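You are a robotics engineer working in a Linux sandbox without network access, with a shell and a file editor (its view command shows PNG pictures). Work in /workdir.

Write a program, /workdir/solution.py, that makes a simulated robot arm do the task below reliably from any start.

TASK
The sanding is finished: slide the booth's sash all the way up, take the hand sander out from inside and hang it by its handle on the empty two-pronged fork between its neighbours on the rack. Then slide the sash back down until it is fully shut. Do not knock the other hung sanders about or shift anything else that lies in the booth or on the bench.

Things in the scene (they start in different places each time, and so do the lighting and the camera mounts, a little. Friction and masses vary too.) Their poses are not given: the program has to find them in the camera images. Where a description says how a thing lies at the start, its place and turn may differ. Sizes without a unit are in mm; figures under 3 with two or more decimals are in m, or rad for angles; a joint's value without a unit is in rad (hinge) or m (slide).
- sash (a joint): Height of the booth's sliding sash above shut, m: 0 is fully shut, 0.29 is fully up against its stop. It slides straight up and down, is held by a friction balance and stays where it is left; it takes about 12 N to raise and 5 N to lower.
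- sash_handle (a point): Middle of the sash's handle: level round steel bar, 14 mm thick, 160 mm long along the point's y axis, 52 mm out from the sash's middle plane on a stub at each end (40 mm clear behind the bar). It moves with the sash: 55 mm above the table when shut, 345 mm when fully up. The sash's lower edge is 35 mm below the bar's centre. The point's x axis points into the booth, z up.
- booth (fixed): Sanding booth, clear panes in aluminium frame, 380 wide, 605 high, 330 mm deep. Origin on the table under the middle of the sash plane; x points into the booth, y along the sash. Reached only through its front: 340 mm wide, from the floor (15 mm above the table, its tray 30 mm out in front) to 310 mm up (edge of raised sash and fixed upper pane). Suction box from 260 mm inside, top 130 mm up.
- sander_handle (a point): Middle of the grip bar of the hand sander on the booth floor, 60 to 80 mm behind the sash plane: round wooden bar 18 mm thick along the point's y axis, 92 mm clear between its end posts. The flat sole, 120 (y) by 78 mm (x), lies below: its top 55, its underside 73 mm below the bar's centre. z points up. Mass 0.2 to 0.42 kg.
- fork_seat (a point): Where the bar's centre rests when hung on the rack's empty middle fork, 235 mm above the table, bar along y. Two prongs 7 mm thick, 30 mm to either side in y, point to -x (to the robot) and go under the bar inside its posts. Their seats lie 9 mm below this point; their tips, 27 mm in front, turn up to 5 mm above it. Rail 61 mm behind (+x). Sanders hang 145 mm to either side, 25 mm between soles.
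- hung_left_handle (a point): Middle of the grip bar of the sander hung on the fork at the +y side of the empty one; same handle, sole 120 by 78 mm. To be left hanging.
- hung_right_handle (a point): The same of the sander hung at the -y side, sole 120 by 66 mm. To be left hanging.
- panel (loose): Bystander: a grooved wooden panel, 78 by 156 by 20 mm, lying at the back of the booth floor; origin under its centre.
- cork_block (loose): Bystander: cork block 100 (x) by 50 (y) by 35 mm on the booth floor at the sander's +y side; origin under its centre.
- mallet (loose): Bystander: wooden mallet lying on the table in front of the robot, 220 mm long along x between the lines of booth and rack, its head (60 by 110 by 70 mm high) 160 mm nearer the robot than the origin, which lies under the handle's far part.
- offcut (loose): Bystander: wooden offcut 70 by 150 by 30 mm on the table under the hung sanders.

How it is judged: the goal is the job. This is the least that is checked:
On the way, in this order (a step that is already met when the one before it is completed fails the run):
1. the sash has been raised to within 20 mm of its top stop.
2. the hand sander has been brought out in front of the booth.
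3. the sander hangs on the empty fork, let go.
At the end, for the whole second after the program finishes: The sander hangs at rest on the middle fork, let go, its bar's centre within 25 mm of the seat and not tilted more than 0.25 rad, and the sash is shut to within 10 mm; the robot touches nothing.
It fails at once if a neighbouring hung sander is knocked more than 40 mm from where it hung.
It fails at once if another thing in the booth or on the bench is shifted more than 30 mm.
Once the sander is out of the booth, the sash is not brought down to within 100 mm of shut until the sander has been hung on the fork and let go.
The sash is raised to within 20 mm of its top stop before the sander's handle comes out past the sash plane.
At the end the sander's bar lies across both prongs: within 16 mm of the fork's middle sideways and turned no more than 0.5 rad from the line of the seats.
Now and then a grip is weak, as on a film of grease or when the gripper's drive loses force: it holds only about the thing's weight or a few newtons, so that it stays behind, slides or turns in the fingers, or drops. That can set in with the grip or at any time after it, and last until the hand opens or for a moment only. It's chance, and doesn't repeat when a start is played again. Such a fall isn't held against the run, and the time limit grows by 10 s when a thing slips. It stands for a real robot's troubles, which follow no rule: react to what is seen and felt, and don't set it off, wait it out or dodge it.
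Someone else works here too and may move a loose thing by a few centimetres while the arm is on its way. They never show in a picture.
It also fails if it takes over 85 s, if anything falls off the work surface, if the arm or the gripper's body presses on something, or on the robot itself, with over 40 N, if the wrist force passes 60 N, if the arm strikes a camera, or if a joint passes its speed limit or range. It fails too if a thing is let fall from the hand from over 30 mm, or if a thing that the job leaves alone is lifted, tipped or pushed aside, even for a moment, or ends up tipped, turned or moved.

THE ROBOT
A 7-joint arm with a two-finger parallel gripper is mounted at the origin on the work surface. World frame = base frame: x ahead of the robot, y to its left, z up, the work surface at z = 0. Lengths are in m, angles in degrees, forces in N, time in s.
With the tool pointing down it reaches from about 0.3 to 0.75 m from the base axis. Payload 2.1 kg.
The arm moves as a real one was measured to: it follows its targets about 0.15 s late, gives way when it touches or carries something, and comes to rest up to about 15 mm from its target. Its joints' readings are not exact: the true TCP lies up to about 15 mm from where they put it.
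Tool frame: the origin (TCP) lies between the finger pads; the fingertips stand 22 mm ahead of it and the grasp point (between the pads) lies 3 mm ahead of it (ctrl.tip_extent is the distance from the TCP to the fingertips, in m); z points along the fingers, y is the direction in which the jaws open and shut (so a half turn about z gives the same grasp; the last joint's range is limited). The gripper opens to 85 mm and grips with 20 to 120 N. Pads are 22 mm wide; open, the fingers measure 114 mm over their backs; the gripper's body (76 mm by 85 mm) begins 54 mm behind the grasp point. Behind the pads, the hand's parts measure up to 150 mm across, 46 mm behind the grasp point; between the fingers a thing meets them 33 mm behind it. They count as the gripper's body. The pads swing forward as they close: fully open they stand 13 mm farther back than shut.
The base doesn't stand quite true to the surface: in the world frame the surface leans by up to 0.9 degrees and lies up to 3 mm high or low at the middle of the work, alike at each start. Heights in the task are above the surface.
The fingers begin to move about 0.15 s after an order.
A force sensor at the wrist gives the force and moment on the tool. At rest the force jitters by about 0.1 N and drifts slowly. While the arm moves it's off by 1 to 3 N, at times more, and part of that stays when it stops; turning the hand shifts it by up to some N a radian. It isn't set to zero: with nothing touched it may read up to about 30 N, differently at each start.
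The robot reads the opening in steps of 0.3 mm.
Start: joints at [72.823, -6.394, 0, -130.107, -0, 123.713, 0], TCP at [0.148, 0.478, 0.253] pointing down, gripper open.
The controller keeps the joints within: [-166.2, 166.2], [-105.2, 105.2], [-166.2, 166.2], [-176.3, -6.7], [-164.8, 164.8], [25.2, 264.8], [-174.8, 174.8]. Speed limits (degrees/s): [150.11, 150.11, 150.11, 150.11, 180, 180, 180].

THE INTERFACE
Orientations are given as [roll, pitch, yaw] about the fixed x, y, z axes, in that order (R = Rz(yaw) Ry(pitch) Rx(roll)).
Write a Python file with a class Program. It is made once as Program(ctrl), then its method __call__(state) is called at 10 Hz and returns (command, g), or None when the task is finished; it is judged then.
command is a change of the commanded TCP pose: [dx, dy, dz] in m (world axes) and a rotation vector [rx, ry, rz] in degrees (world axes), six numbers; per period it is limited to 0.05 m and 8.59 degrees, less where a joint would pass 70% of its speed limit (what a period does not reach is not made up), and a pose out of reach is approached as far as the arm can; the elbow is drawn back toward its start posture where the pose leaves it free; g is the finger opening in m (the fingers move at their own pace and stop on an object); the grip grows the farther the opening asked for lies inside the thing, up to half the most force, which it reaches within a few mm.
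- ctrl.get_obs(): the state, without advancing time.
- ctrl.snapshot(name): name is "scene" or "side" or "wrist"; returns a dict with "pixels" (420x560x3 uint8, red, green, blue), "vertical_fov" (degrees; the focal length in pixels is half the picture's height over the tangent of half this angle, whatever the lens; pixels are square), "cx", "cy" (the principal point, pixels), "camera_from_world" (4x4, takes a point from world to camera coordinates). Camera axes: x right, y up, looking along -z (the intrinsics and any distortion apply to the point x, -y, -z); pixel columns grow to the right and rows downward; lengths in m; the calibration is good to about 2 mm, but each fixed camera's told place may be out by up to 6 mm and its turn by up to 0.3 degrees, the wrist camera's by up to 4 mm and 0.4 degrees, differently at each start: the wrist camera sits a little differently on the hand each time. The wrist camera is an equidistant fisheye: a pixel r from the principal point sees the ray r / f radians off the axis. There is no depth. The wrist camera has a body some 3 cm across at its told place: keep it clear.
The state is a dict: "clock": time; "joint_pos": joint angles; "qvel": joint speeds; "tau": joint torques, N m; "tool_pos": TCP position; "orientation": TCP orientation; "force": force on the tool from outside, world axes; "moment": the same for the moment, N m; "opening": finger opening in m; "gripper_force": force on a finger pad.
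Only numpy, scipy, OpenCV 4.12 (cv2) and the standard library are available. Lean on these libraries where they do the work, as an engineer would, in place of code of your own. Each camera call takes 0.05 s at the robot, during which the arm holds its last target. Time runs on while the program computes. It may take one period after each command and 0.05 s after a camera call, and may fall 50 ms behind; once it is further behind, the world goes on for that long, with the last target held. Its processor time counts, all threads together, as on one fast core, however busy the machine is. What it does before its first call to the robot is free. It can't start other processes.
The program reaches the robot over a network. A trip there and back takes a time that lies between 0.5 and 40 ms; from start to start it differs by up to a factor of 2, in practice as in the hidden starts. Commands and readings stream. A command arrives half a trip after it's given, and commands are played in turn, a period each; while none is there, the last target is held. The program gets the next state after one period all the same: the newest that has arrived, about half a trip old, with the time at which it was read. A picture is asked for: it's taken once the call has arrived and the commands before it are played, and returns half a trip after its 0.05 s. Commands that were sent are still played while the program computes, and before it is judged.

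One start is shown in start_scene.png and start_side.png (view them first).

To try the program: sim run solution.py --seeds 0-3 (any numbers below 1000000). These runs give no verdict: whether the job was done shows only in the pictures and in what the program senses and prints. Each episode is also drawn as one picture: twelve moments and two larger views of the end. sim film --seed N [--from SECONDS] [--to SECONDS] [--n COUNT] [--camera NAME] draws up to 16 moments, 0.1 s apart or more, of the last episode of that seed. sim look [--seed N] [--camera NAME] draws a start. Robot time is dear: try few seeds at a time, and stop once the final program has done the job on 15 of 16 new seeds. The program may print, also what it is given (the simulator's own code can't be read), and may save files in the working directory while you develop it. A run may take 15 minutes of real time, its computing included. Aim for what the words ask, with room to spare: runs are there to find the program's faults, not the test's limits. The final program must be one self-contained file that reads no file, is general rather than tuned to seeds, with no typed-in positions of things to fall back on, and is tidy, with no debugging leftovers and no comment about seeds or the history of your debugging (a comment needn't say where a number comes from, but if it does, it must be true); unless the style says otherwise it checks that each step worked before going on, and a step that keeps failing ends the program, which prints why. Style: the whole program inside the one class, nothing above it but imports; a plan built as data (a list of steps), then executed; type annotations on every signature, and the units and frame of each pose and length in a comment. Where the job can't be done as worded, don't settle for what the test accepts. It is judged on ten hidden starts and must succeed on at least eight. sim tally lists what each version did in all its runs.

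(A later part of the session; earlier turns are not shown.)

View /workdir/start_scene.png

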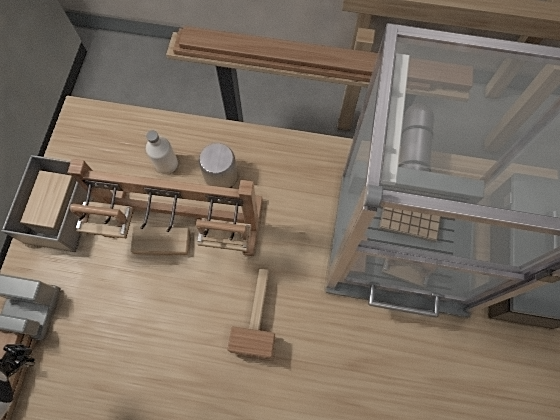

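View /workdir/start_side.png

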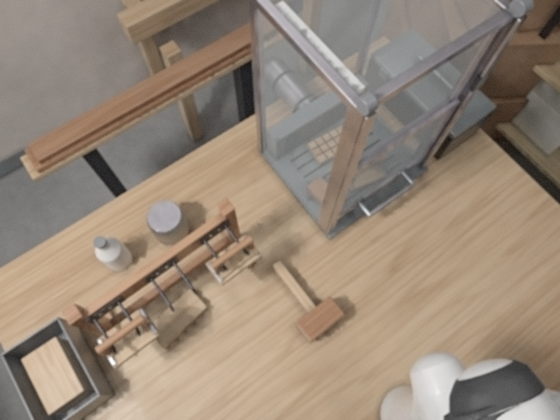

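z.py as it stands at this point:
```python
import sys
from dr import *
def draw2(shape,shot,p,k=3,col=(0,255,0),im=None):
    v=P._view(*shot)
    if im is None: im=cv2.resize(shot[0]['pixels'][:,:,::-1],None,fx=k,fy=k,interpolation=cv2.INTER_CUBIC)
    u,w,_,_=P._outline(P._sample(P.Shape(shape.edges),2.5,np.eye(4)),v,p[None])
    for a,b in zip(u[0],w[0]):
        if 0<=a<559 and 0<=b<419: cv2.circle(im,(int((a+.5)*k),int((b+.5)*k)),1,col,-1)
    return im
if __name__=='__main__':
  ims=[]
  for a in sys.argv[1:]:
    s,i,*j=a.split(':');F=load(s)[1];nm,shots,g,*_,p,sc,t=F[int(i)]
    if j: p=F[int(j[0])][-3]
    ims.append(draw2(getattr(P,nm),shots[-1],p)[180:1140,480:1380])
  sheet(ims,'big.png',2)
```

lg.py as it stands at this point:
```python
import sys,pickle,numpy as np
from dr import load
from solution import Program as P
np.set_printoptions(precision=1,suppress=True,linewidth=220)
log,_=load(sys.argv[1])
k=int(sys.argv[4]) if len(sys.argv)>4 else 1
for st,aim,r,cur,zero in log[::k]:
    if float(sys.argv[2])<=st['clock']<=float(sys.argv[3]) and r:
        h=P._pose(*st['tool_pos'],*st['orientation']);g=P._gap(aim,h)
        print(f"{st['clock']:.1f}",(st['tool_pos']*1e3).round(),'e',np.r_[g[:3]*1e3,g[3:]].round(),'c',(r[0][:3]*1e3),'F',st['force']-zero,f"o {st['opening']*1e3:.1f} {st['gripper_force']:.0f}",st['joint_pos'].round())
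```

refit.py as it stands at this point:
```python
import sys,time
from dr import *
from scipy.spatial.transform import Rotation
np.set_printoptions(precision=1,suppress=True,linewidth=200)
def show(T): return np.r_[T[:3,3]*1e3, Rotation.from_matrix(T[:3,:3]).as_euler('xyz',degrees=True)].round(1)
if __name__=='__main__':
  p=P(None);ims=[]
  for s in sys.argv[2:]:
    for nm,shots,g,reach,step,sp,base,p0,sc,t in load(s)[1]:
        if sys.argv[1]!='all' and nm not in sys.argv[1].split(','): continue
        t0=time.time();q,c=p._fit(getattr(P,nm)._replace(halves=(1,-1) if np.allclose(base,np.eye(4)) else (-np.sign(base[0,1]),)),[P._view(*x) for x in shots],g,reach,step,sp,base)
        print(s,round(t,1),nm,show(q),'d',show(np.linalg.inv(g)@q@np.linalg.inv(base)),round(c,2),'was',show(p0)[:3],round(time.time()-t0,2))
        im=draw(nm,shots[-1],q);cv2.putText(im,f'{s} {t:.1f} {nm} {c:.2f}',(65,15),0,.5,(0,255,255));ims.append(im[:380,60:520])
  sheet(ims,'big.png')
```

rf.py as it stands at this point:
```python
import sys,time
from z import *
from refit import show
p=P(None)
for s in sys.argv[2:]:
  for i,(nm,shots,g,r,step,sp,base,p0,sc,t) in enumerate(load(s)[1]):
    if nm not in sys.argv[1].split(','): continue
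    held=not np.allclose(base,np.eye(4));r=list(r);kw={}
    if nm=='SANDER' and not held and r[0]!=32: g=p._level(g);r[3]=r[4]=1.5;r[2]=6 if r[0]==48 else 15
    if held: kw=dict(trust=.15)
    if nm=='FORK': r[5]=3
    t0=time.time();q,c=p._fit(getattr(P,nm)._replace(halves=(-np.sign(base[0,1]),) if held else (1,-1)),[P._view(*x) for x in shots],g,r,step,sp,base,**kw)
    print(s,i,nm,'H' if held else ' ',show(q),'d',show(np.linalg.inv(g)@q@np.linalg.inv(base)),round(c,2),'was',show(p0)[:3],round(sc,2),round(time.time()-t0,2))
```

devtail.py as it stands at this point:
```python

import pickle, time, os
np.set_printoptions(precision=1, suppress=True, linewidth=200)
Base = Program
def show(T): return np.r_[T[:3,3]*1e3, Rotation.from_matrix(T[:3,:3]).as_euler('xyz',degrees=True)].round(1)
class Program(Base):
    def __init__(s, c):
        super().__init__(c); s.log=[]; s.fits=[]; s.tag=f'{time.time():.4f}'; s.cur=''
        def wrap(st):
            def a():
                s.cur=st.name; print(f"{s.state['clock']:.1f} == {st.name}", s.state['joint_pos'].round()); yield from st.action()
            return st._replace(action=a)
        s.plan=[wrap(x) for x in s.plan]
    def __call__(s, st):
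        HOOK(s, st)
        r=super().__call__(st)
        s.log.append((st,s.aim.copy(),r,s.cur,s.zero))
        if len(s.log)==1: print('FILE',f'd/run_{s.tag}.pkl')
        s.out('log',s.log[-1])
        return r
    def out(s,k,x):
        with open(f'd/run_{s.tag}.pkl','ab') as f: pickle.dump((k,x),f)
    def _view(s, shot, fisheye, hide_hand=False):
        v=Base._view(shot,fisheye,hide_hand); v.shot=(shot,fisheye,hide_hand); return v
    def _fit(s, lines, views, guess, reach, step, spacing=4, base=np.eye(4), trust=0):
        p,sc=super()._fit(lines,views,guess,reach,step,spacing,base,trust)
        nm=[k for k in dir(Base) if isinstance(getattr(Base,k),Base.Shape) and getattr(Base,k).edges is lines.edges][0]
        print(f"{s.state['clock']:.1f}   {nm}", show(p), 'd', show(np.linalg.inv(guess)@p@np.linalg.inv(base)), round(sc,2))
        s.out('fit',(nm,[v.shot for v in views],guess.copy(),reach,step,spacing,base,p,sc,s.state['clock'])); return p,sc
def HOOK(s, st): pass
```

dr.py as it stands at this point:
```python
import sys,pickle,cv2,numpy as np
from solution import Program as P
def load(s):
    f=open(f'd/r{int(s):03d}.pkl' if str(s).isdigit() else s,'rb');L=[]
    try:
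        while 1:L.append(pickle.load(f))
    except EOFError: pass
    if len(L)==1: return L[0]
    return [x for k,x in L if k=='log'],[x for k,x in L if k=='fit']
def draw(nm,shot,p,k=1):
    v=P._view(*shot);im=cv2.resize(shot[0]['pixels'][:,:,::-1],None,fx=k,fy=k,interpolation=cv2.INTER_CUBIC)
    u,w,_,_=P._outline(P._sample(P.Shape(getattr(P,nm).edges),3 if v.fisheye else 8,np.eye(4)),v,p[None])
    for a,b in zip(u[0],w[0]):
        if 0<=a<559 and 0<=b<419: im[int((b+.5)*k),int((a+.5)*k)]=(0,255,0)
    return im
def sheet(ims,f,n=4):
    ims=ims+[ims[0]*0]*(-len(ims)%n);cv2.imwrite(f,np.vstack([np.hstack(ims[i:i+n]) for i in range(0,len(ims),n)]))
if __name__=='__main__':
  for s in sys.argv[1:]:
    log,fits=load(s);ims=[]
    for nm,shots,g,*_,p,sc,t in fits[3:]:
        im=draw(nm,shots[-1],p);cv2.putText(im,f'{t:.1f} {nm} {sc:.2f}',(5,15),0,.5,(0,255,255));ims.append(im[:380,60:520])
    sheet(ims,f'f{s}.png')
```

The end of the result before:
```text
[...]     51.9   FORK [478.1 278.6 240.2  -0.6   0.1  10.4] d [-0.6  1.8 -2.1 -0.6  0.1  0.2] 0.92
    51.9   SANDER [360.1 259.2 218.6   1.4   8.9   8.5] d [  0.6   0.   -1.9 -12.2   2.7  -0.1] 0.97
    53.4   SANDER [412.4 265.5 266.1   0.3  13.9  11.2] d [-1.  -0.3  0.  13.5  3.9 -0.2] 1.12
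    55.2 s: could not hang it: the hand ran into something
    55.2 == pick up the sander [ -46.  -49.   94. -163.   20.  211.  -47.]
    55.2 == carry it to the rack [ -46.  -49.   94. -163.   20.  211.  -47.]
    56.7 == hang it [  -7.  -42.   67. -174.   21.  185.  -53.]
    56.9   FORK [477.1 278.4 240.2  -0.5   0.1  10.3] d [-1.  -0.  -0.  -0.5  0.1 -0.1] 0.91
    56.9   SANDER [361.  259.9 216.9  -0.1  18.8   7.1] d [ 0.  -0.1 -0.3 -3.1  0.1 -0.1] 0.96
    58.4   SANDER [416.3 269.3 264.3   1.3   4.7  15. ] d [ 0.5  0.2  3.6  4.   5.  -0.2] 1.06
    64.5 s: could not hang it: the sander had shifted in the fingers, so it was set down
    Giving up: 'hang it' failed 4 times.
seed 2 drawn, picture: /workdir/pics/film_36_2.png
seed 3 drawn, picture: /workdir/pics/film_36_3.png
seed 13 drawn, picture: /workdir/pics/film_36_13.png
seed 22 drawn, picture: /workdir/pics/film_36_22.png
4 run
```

```bash
cd /workdir && export OMP_NUM_THREADS=1; sed -i 's/sp,base,p0,sc,t)/sp,base,p0,sc,t)/' rf.py; cat > z5.py <<'E'
from z import *
ims=[]
for a in sys.argv[1:]:
    s,i=a.split(':');nm,shots,g,*_,p,sc,t=load(s)[1][int(i)]
    im=draw2(getattr(P,nm),shots[-1],p,2)[60:760,160:1060];im=np.clip(255*(im/255)**.7,0,255).astype(np.uint8);cv2.putText(im,f'{a} {t:.1f} {sc:.2f}',(5,25),0,.8,(0,255,255));ims.append(im)
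sheet(ims,'big.png',2)
E
python3 z5.py 22:10 22:11 22:17 22:20 3:9 3:12;python3 lg.py 2 19 22.5
```

View /workdir/big.png

```text
Traceback (most recent call last):
  File "/workdir/lg.py", line 5, in <module>
    log,_=load(sys.argv[1])
          ~~~~^^^^^^^^^^^^^
  File "/workdir/dr.py", line 6, in load
    while 1:L.append(pickle.load(f))
                     ~~~~~~~~~~~^^^
_pickle.UnpicklingError: STACK_GLOBAL requires str
```

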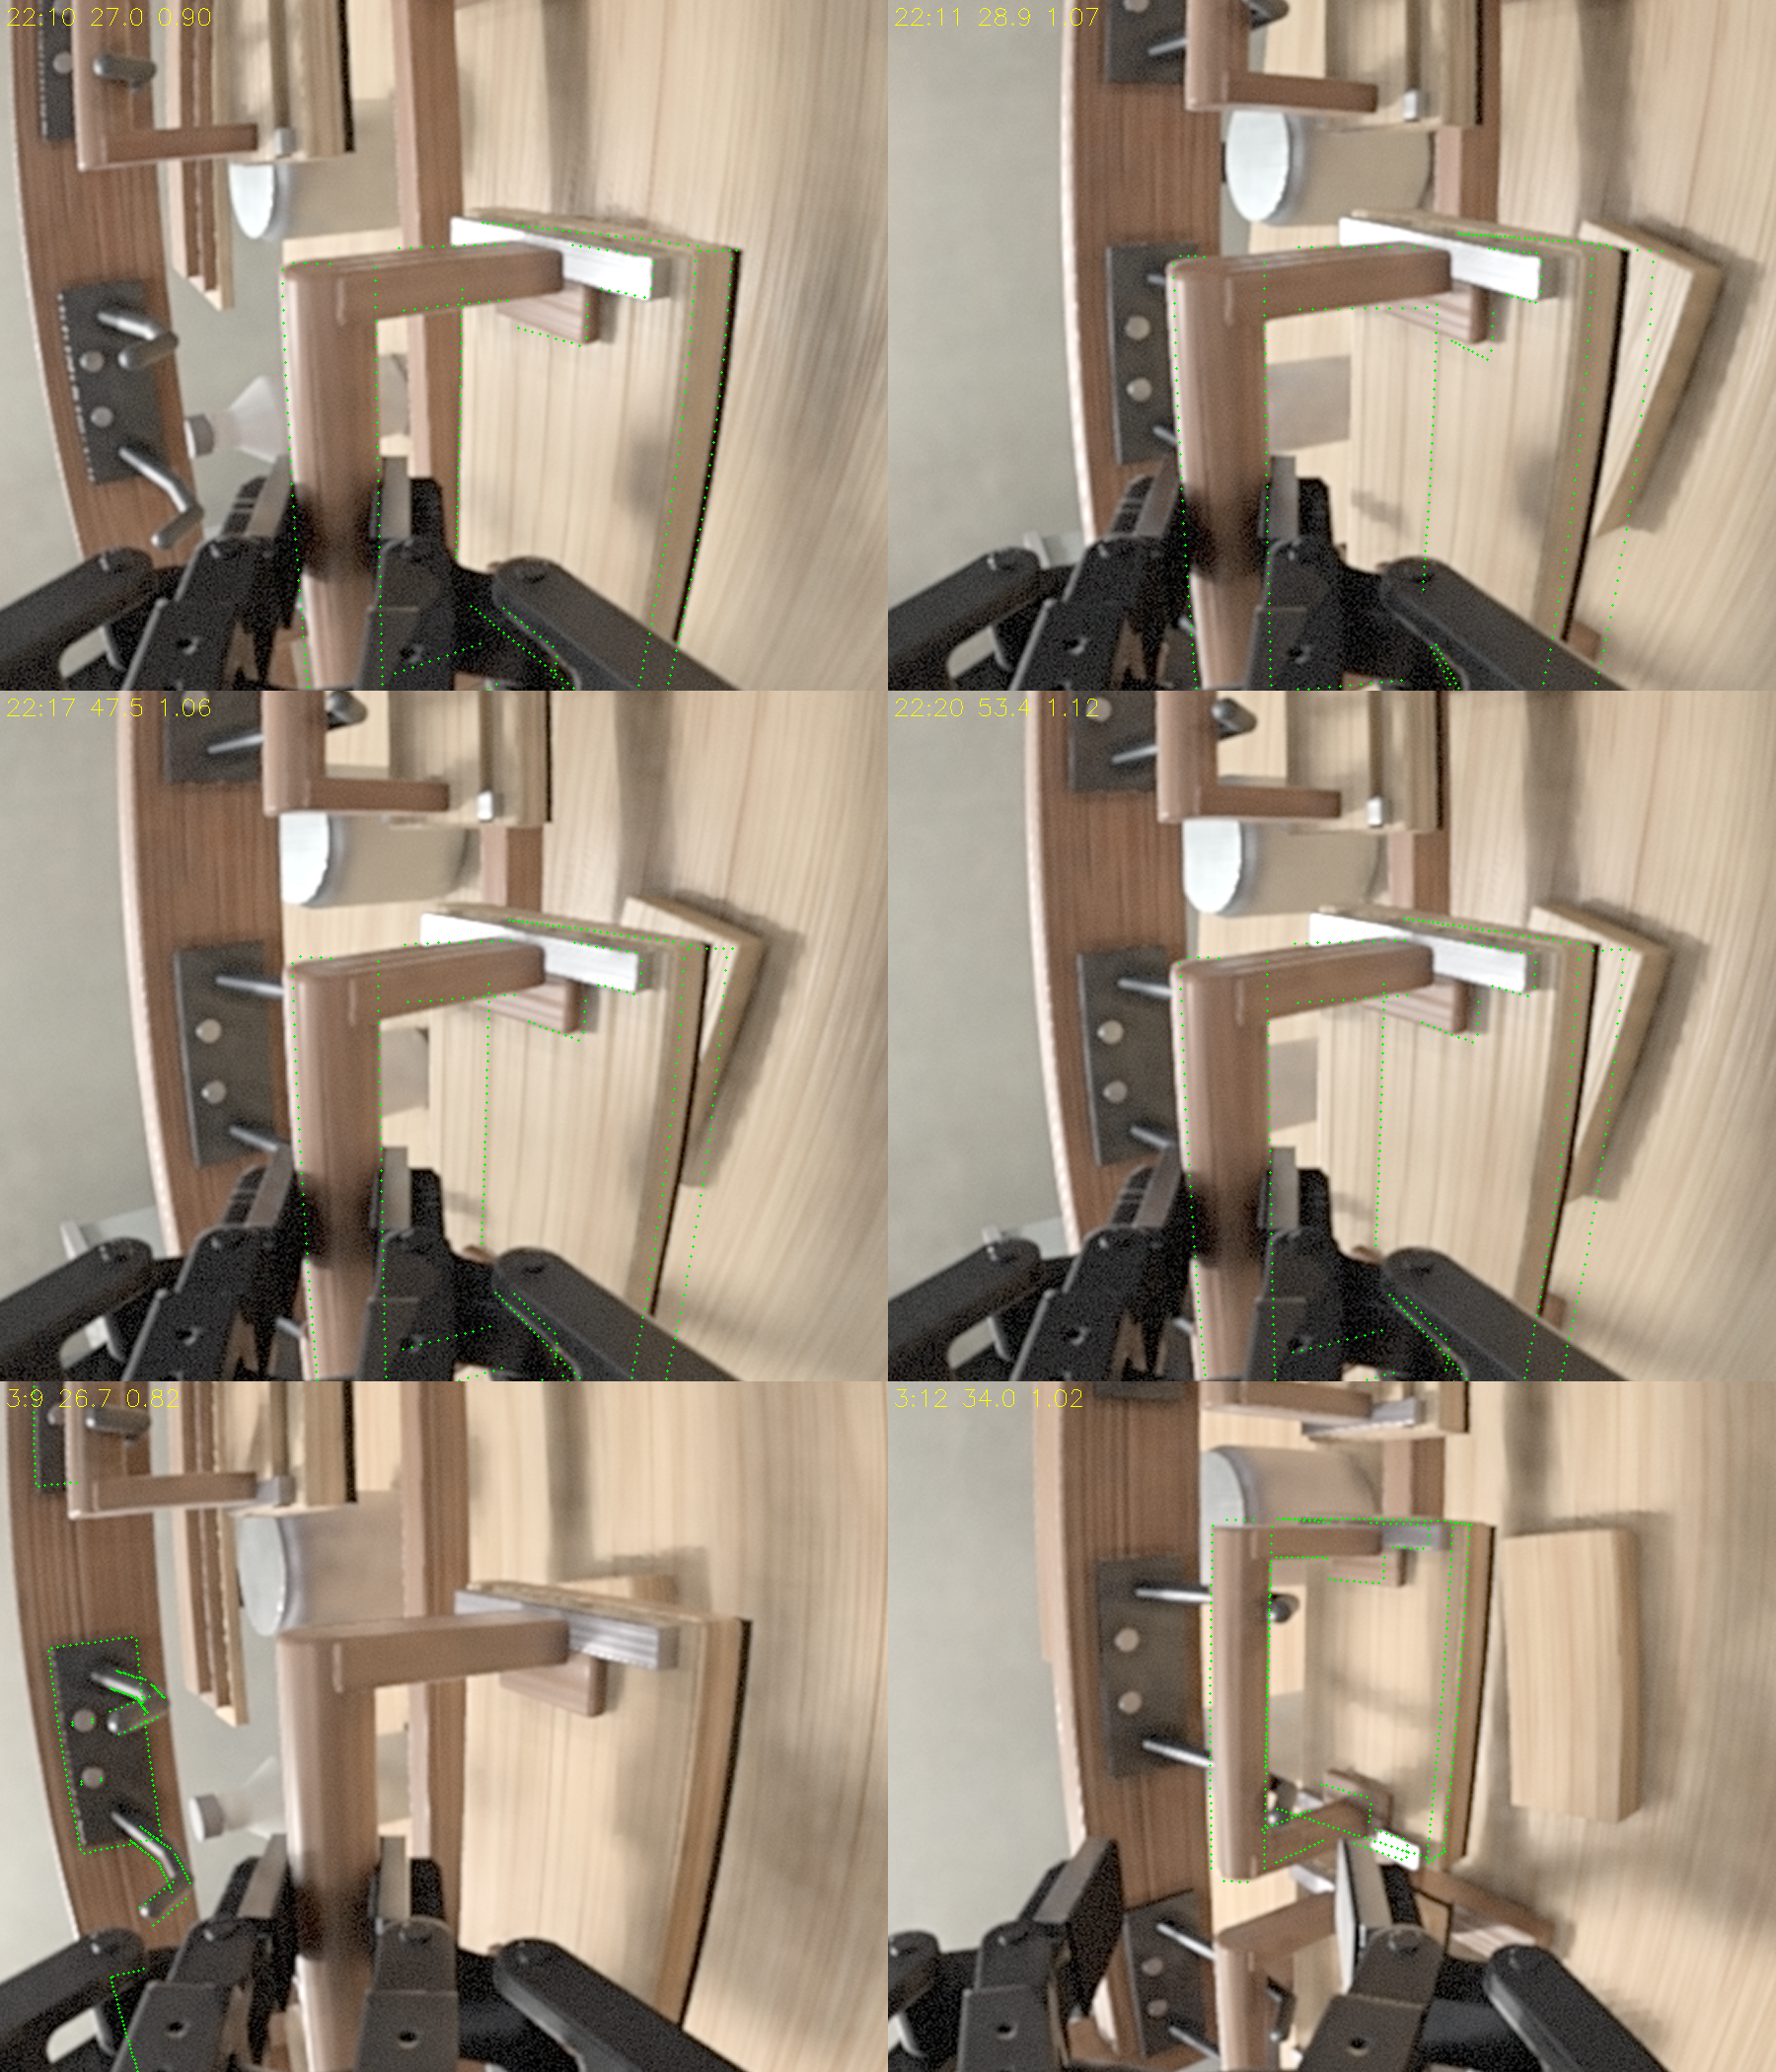

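```bash
cd /workdir && export OMP_NUM_THREADS=1; sed -i "s/s.tag=f'{time.time():.4f}'/s.tag=os.urandom(5).hex()/" devtail.py; sed -i 's/except EOFError: pass/except Exception: pass/' dr.py; ls -la d/*.pkl | head -20; mkdir -p d/v6; cp d/r002.pkl d/r003.pkl d/r013.pkl d/r022.pkl d/v6/
cat > truth.py <<'E'
import sys,pickle,glob
from z import *
from refit import show
p=P(None);D=[];ims=[]
for fn in ['d/v5/r000.pkl','d/v5/r001.pkl','d/v5/r003.pkl']+sorted(glob.glob('d/v6/*.pkl')):
    F=load(fn)[1];prev=None
    for i,(nm,shots,g,r,step,sp,base,p0,sc,t) in enumerate(F):
        if nm!='SANDER': continue
        held=not np.allclose(base,np.eye(4));V=[P._view(*shots[-1])];h=(-np.sign(base[0,1]),) if held else (1,-1);r=list(r)
        if held:
            if prev is None: prev=base
            base=prev;r=[8,1.5,12,4,4,.7];step=[4,9,4,4,4,9]
        else:
            prev=None;g=p._level(g);r[3]=r[4]=1.5 if r[0]!=32 else 3;r[2]=max(8,r[2]) if r[0]!=48 else 6
        q,c=p._fit(P.SANDER._replace(halves=h),V,g,r,step,4,base,.03 if held else 0)
        print(len(D),fn,i,'H' if held else ' ',show(np.linalg.inv(g)@q@np.linalg.inv(base)),round(c,2))
        D.append((fn,shots[-1],q,held,h,base))
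        im=draw2(P.SANDER,shots[-1],q,1.5)[80:560,:];x=40 if P._outline(np.array([[0,0,-.06,0,1,0,0.]]),V[0],q[None])[0][0,0]<280 else 260;im=im[:,x:x+450].copy();im=np.clip(255*(im/255)**.7,0,255).astype(np.uint8);cv2.putText(im,f'{len(D)-1}',(5,25),0,.8,(0,255,255));ims.append(im)
pickle.dump(D,open('truth.pkl','wb'))
for k in range(0,len(ims),20): sheet(ims[k:k+20],f'big{k//20}.png',5)
E
python3 truth.py
```

```text
-rw-r--r-- 1 agent agent 13126460 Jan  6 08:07 d/ex_000.pkl
-rw-r--r-- 1 agent agent 13134680 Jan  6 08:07 d/ex_001.pkl
-rw-r--r-- 1 agent agent 12474231 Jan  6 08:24 d/old0.pkl
-rw-r--r-- 1 agent agent 12427763 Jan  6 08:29 d/r000.pkl
-rw-r--r-- 1 agent agent 12468017 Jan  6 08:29 d/r001.pkl
-rw-r--r-- 1 agent agent 26375688 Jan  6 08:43 d/r002.pkl
-rw-r--r-- 1 agent agent 16825016 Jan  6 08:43 d/r003.pkl
-rw-r--r-- 1 agent agent 19001496 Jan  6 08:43 d/r022.pkl
-rw-r--r-- 1 agent agent  2118383 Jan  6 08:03 d/start_000.pkl
-rw-r--r-- 1 agent agent  2118383 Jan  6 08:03 d/start_001.pkl
-rw-r--r-- 1 agent agent  2118383 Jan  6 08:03 d/start_002.pkl
-rw-r--r-- 1 agent agent  2118383 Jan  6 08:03 d/start_003.pkl
-rw-r--r-- 1 agent agent  2118383 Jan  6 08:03 d/start_004.pkl
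-rw-r--r-- 1 agent agent  2118383 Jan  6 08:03 d/start_005.pkl
-rw-r--r-- 1 agent agent  2118383 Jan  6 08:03 d/start_006.pkl
-rw-r--r-- 1 agent agent  2118383 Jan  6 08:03 d/start_007.pkl
-rw-r--r-- 1 agent agent  2118383 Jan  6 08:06 d/start_008.pkl
-rw-r--r-- 1 agent agent  2118383 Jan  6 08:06 d/start_009.pkl
-rw-r--r-- 1 agent agent  2118383 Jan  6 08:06 d/start_010.pkl
-rw-r--r-- 1 agent agent  2118383 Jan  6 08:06 d/start_011.pkl
0 d/v5/r000.pkl 6   [  7.2 -57.7   4.6  -0.3   0.  -10.8] 1.3
1 d/v5/r000.pkl 7   [ 2.4 -0.7 -1.   0.1  0.7  2.6] 1.24
2 d/v5/r000.pkl 8 H [-0.1  0.4  7.7 -0.1 -0.6 -0. ] 1.17
3 d/v5/r000.pkl 10 H [-0.3 -0.2  5.2  1.3 -1.2  0. ] 1.14
4 d/v5/r000.pkl 11 H [-0.1  0.1  7.6 -0.2 -1.4  0. ] 1.11
5 d/v5/r000.pkl 12   [-9.9 -1.9  7.5 -0.5 -2.8 -1.8] 1.04
6 d/v5/r001.pkl 6   [ 12.3 -17.1   8.   -0.2  -0.3   6.3] 1.25
7 d/v5/r001.pkl 7   [-3.4 -1.4 -3.  -0.8 -0.  -1.4] 0.9
8 d/v5/r001.pkl 8 H [-1.1 -0.  -2.8 -0.2 -0.4 -0.2] 0.99
9 d/v5/r001.pkl 10 H [-1.1 -0.1 -4.  -0.8  0.2 -0.2] 1.06
10 d/v5/r001.pkl 11 H [-1.2  0.1 -3.5 -0.   0.5 -0.1] 0.95
11 d/v5/r001.pkl 12   [ 2.2  1.5  2.6 -1.4  0.2 -0.5] 1.11
12 d/v5/r003.pkl 6   [ 10.4 -13.3   2.6  -0.3  -0.7   2.3] 1.23
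13 d/v5/r003.pkl 7   [-4.9 -3.5  2.6 -0.5 -0.1 -0.2] 0.97
14 d/v5/r003.pkl 8 H [  0.4   0.  -12.4   1.2  -3.1   0.2] 0.95
15 d/v5/r003.pkl 9   [ -1.6 -10.7   4.9  -0.4  -0.1   2.2] 1.3
16 d/v5/r003.pkl 10   [-1.4 -3.5 -1.7 -0.6 -0.9 -0.6] 1.0
17 d/v5/r003.pkl 11 H [ 0.1 -0.3 -9.3  0.7 -0.8  0. ] 1.03
18 d/v5/r003.pkl 12   [-10.6  -9.5   5.5  -0.1   0.2   2.8] 1.28
19 d/v5/r003.pkl 13   [-1.3 -2.9 -1.3 -1.  -0.1 -1.2] 1.08
20 d/v5/r003.pkl 14 H [-2.2  0.2 -5.7  0.  -0.7 -0.3] 1.16
21 d/v5/r003.pkl 15   [-18.8  -6.3   5.2  -0.1   0.2   2.4] 1.36
22 d/v5/r003.pkl 16   [-2.  -3.  -0.1 -1.   0.1 -0.6] 1.1
23 d/v5/r003.pkl 17 H [-1.5  0.2 -9.2  0.8 -0.4 -0.3] 1.11
24 d/v5/r003.pkl 18   [-27.7  -2.2   6.   -0.1  -0.9   2.3] 1.33
25 d/v5/r003.pkl 19   [-2.5 -2.7  0.8 -0.9 -0.5 -0.9] 1.06
26 d/v5/r003.pkl 20 H [-1.9 -0.   1.8  1.5 -0.9 -0.2] 1.21
27 d/v5/r003.pkl 22 H [-1.9 -0.2  1.2  0.9  0.3 -0.1] 1.04
28 d/v5/r003.pkl 23   [-13.8   0.7  -5.4   0.2   1.7  -0.4] 1.06
29 d/v5/r003.pkl 24   [-5.9 -0.   2.  -0.4 -0.3 -2.5] 0.81
30 d/v5/r003.pkl 25 H [-3.3 -0.2  7.2 -0.2  0.3 -0.1] 1.12
31 d/v6/r002.pkl 11   [ 2.5  4.4  4.4 -0.  -0.6 -1.1] 1.19
32 d/v6/r002.pkl 13   [ 6.8  2.7 -1.9 -0.4 -0.5  0.1] 1.25
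33 d/v6/r002.pkl 14   [  2.2 -45.    7.2   0.8  -0.3   3.8] 1.38
34 d/v6/r002.pkl 15 H [-1.8  0.   1.8  0.6 -0.1 -0.2] 1.15
35 d/v6/r002.pkl 16   [-1.6 -0.9 -1.8  0.3 -1.  -0.6] 1.4
36 d/v6/r002.pkl 18 H [-0.3 -0.  -3.8 -2.4  0.3 -0.2] 1.1
37 d/v6/r002.pkl 19 H [-0.1  0.2  3.   0.1  1.6  0. ] 1.07
38 d/v6/r002.pkl 20   [  7.9 -42.9   6.6   0.5   0.3   3.5] 1.41
39 d/v6/r003.pkl 6   [  9.4 -14.    3.3  -0.4  -0.7   2.5] 1.22
40 d/v6/r003.pkl 7   [-1.4 -2.4  0.8 -0.7 -0.  -0.8] 1.08
41 d/v6/r003.pkl 8 H [-1.2  0.1  1.4  1.4 -0.2 -0.3] 1.12
42 d/v6/r003.pkl 10 H [ 0.3  0.  -0.1  1.1  0.3 -0.2] 1.0
43 d/v6/r003.pkl 11 H [-0.  -0.  -1.9 -1.   0.5 -0.1] 0.94
44 d/v6/r003.pkl 12   [ 5.2  0.1 -2.4 -0.7  0.2 -2. ] 1.04
45 d/v6/r003.pkl 13   [ 2.5  0.6 -2.   0.5 -0.1 -0.7] 1.04
46 d/v6/r003.pkl 14 H [-4.2 -0.3 -1.8 -0.3 -1.3 -0.1] 1.08
47 d/v6/r003.pkl 16 H [ 0.3 -0.3  1.6 -0.1 -0.5 -0.1] 0.91
48 d/v6/r003.pkl 17 H [ 0.  -0.2  2.7  1.9  0.4 -0.1] 1.05
49 d/v6/r003.pkl 18   [ 3.  -2.1 -1.1  1.1  0.5  0.1] 1.05
50 d/v6/r022.pkl 6   [  7.4 -53.2   7.6  -0.8  -0.2  -4.7] 1.36
51 d/v6/r022.pkl 7   [-1.4 -2.5 -1.7 -0.9 -0.4  0.3] 1.36
52 d/v6/r022.pkl 8 H [ 0.4  0.2  2.3 -0.1 -0.6 -0.4] 1.2
53 d/v6/r022.pkl 10 H [ 0.   0.2  0.6 -0.6  1.5 -0.2] 0.9
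54 d/v6/r022.pkl 11 H [ 0.6 -0.   2.2 -0.1  2.1 -0.1] 0.89
55 d/v6/r022.pkl 12   [ 0.8 -5.6 -4.2 -0.2 -0.6 11.2] 1.14
56 d/v6/r022.pkl 13   [ 0.9  3.5 -3.1  0.1 -1.5  0.2] 1.19
57 d/v6/r022.pkl 14 H [ 2.7 -0.4  5.5  4.7 -0.  -0.1] 1.05
58 d/v6/r022.pkl 16 H [ 0.1 -0.3 -1.2  3.9  0.9  0. ] 1.0
59 d/v6/r022.pkl 17 H [ 0.7 -0.6  2.   3.8 -0.2 -0. ] 0.93
60 d/v6/r022.pkl 19 H [ 0.5 -0.3 -7.2  3.5  0.4 -0.1] 0.99
61 d/v6/r022.pkl 20 H [-0.3 -0.3 -8.7  0.9 -0.8 -0.1] 0.97
62 d/v6/r022.pkl 22 H [ 0.8 -0.2 -4.6  4.1  0.6 -0.1] 0.99
63 d/v6/r022.pkl 23 H [ 2.8  0.3  6.  -0.5  1.4 -0. ] 1.05
cp: cannot stat 'd/r013.pkl': No such file or directory
```

View /workdir/big2.png

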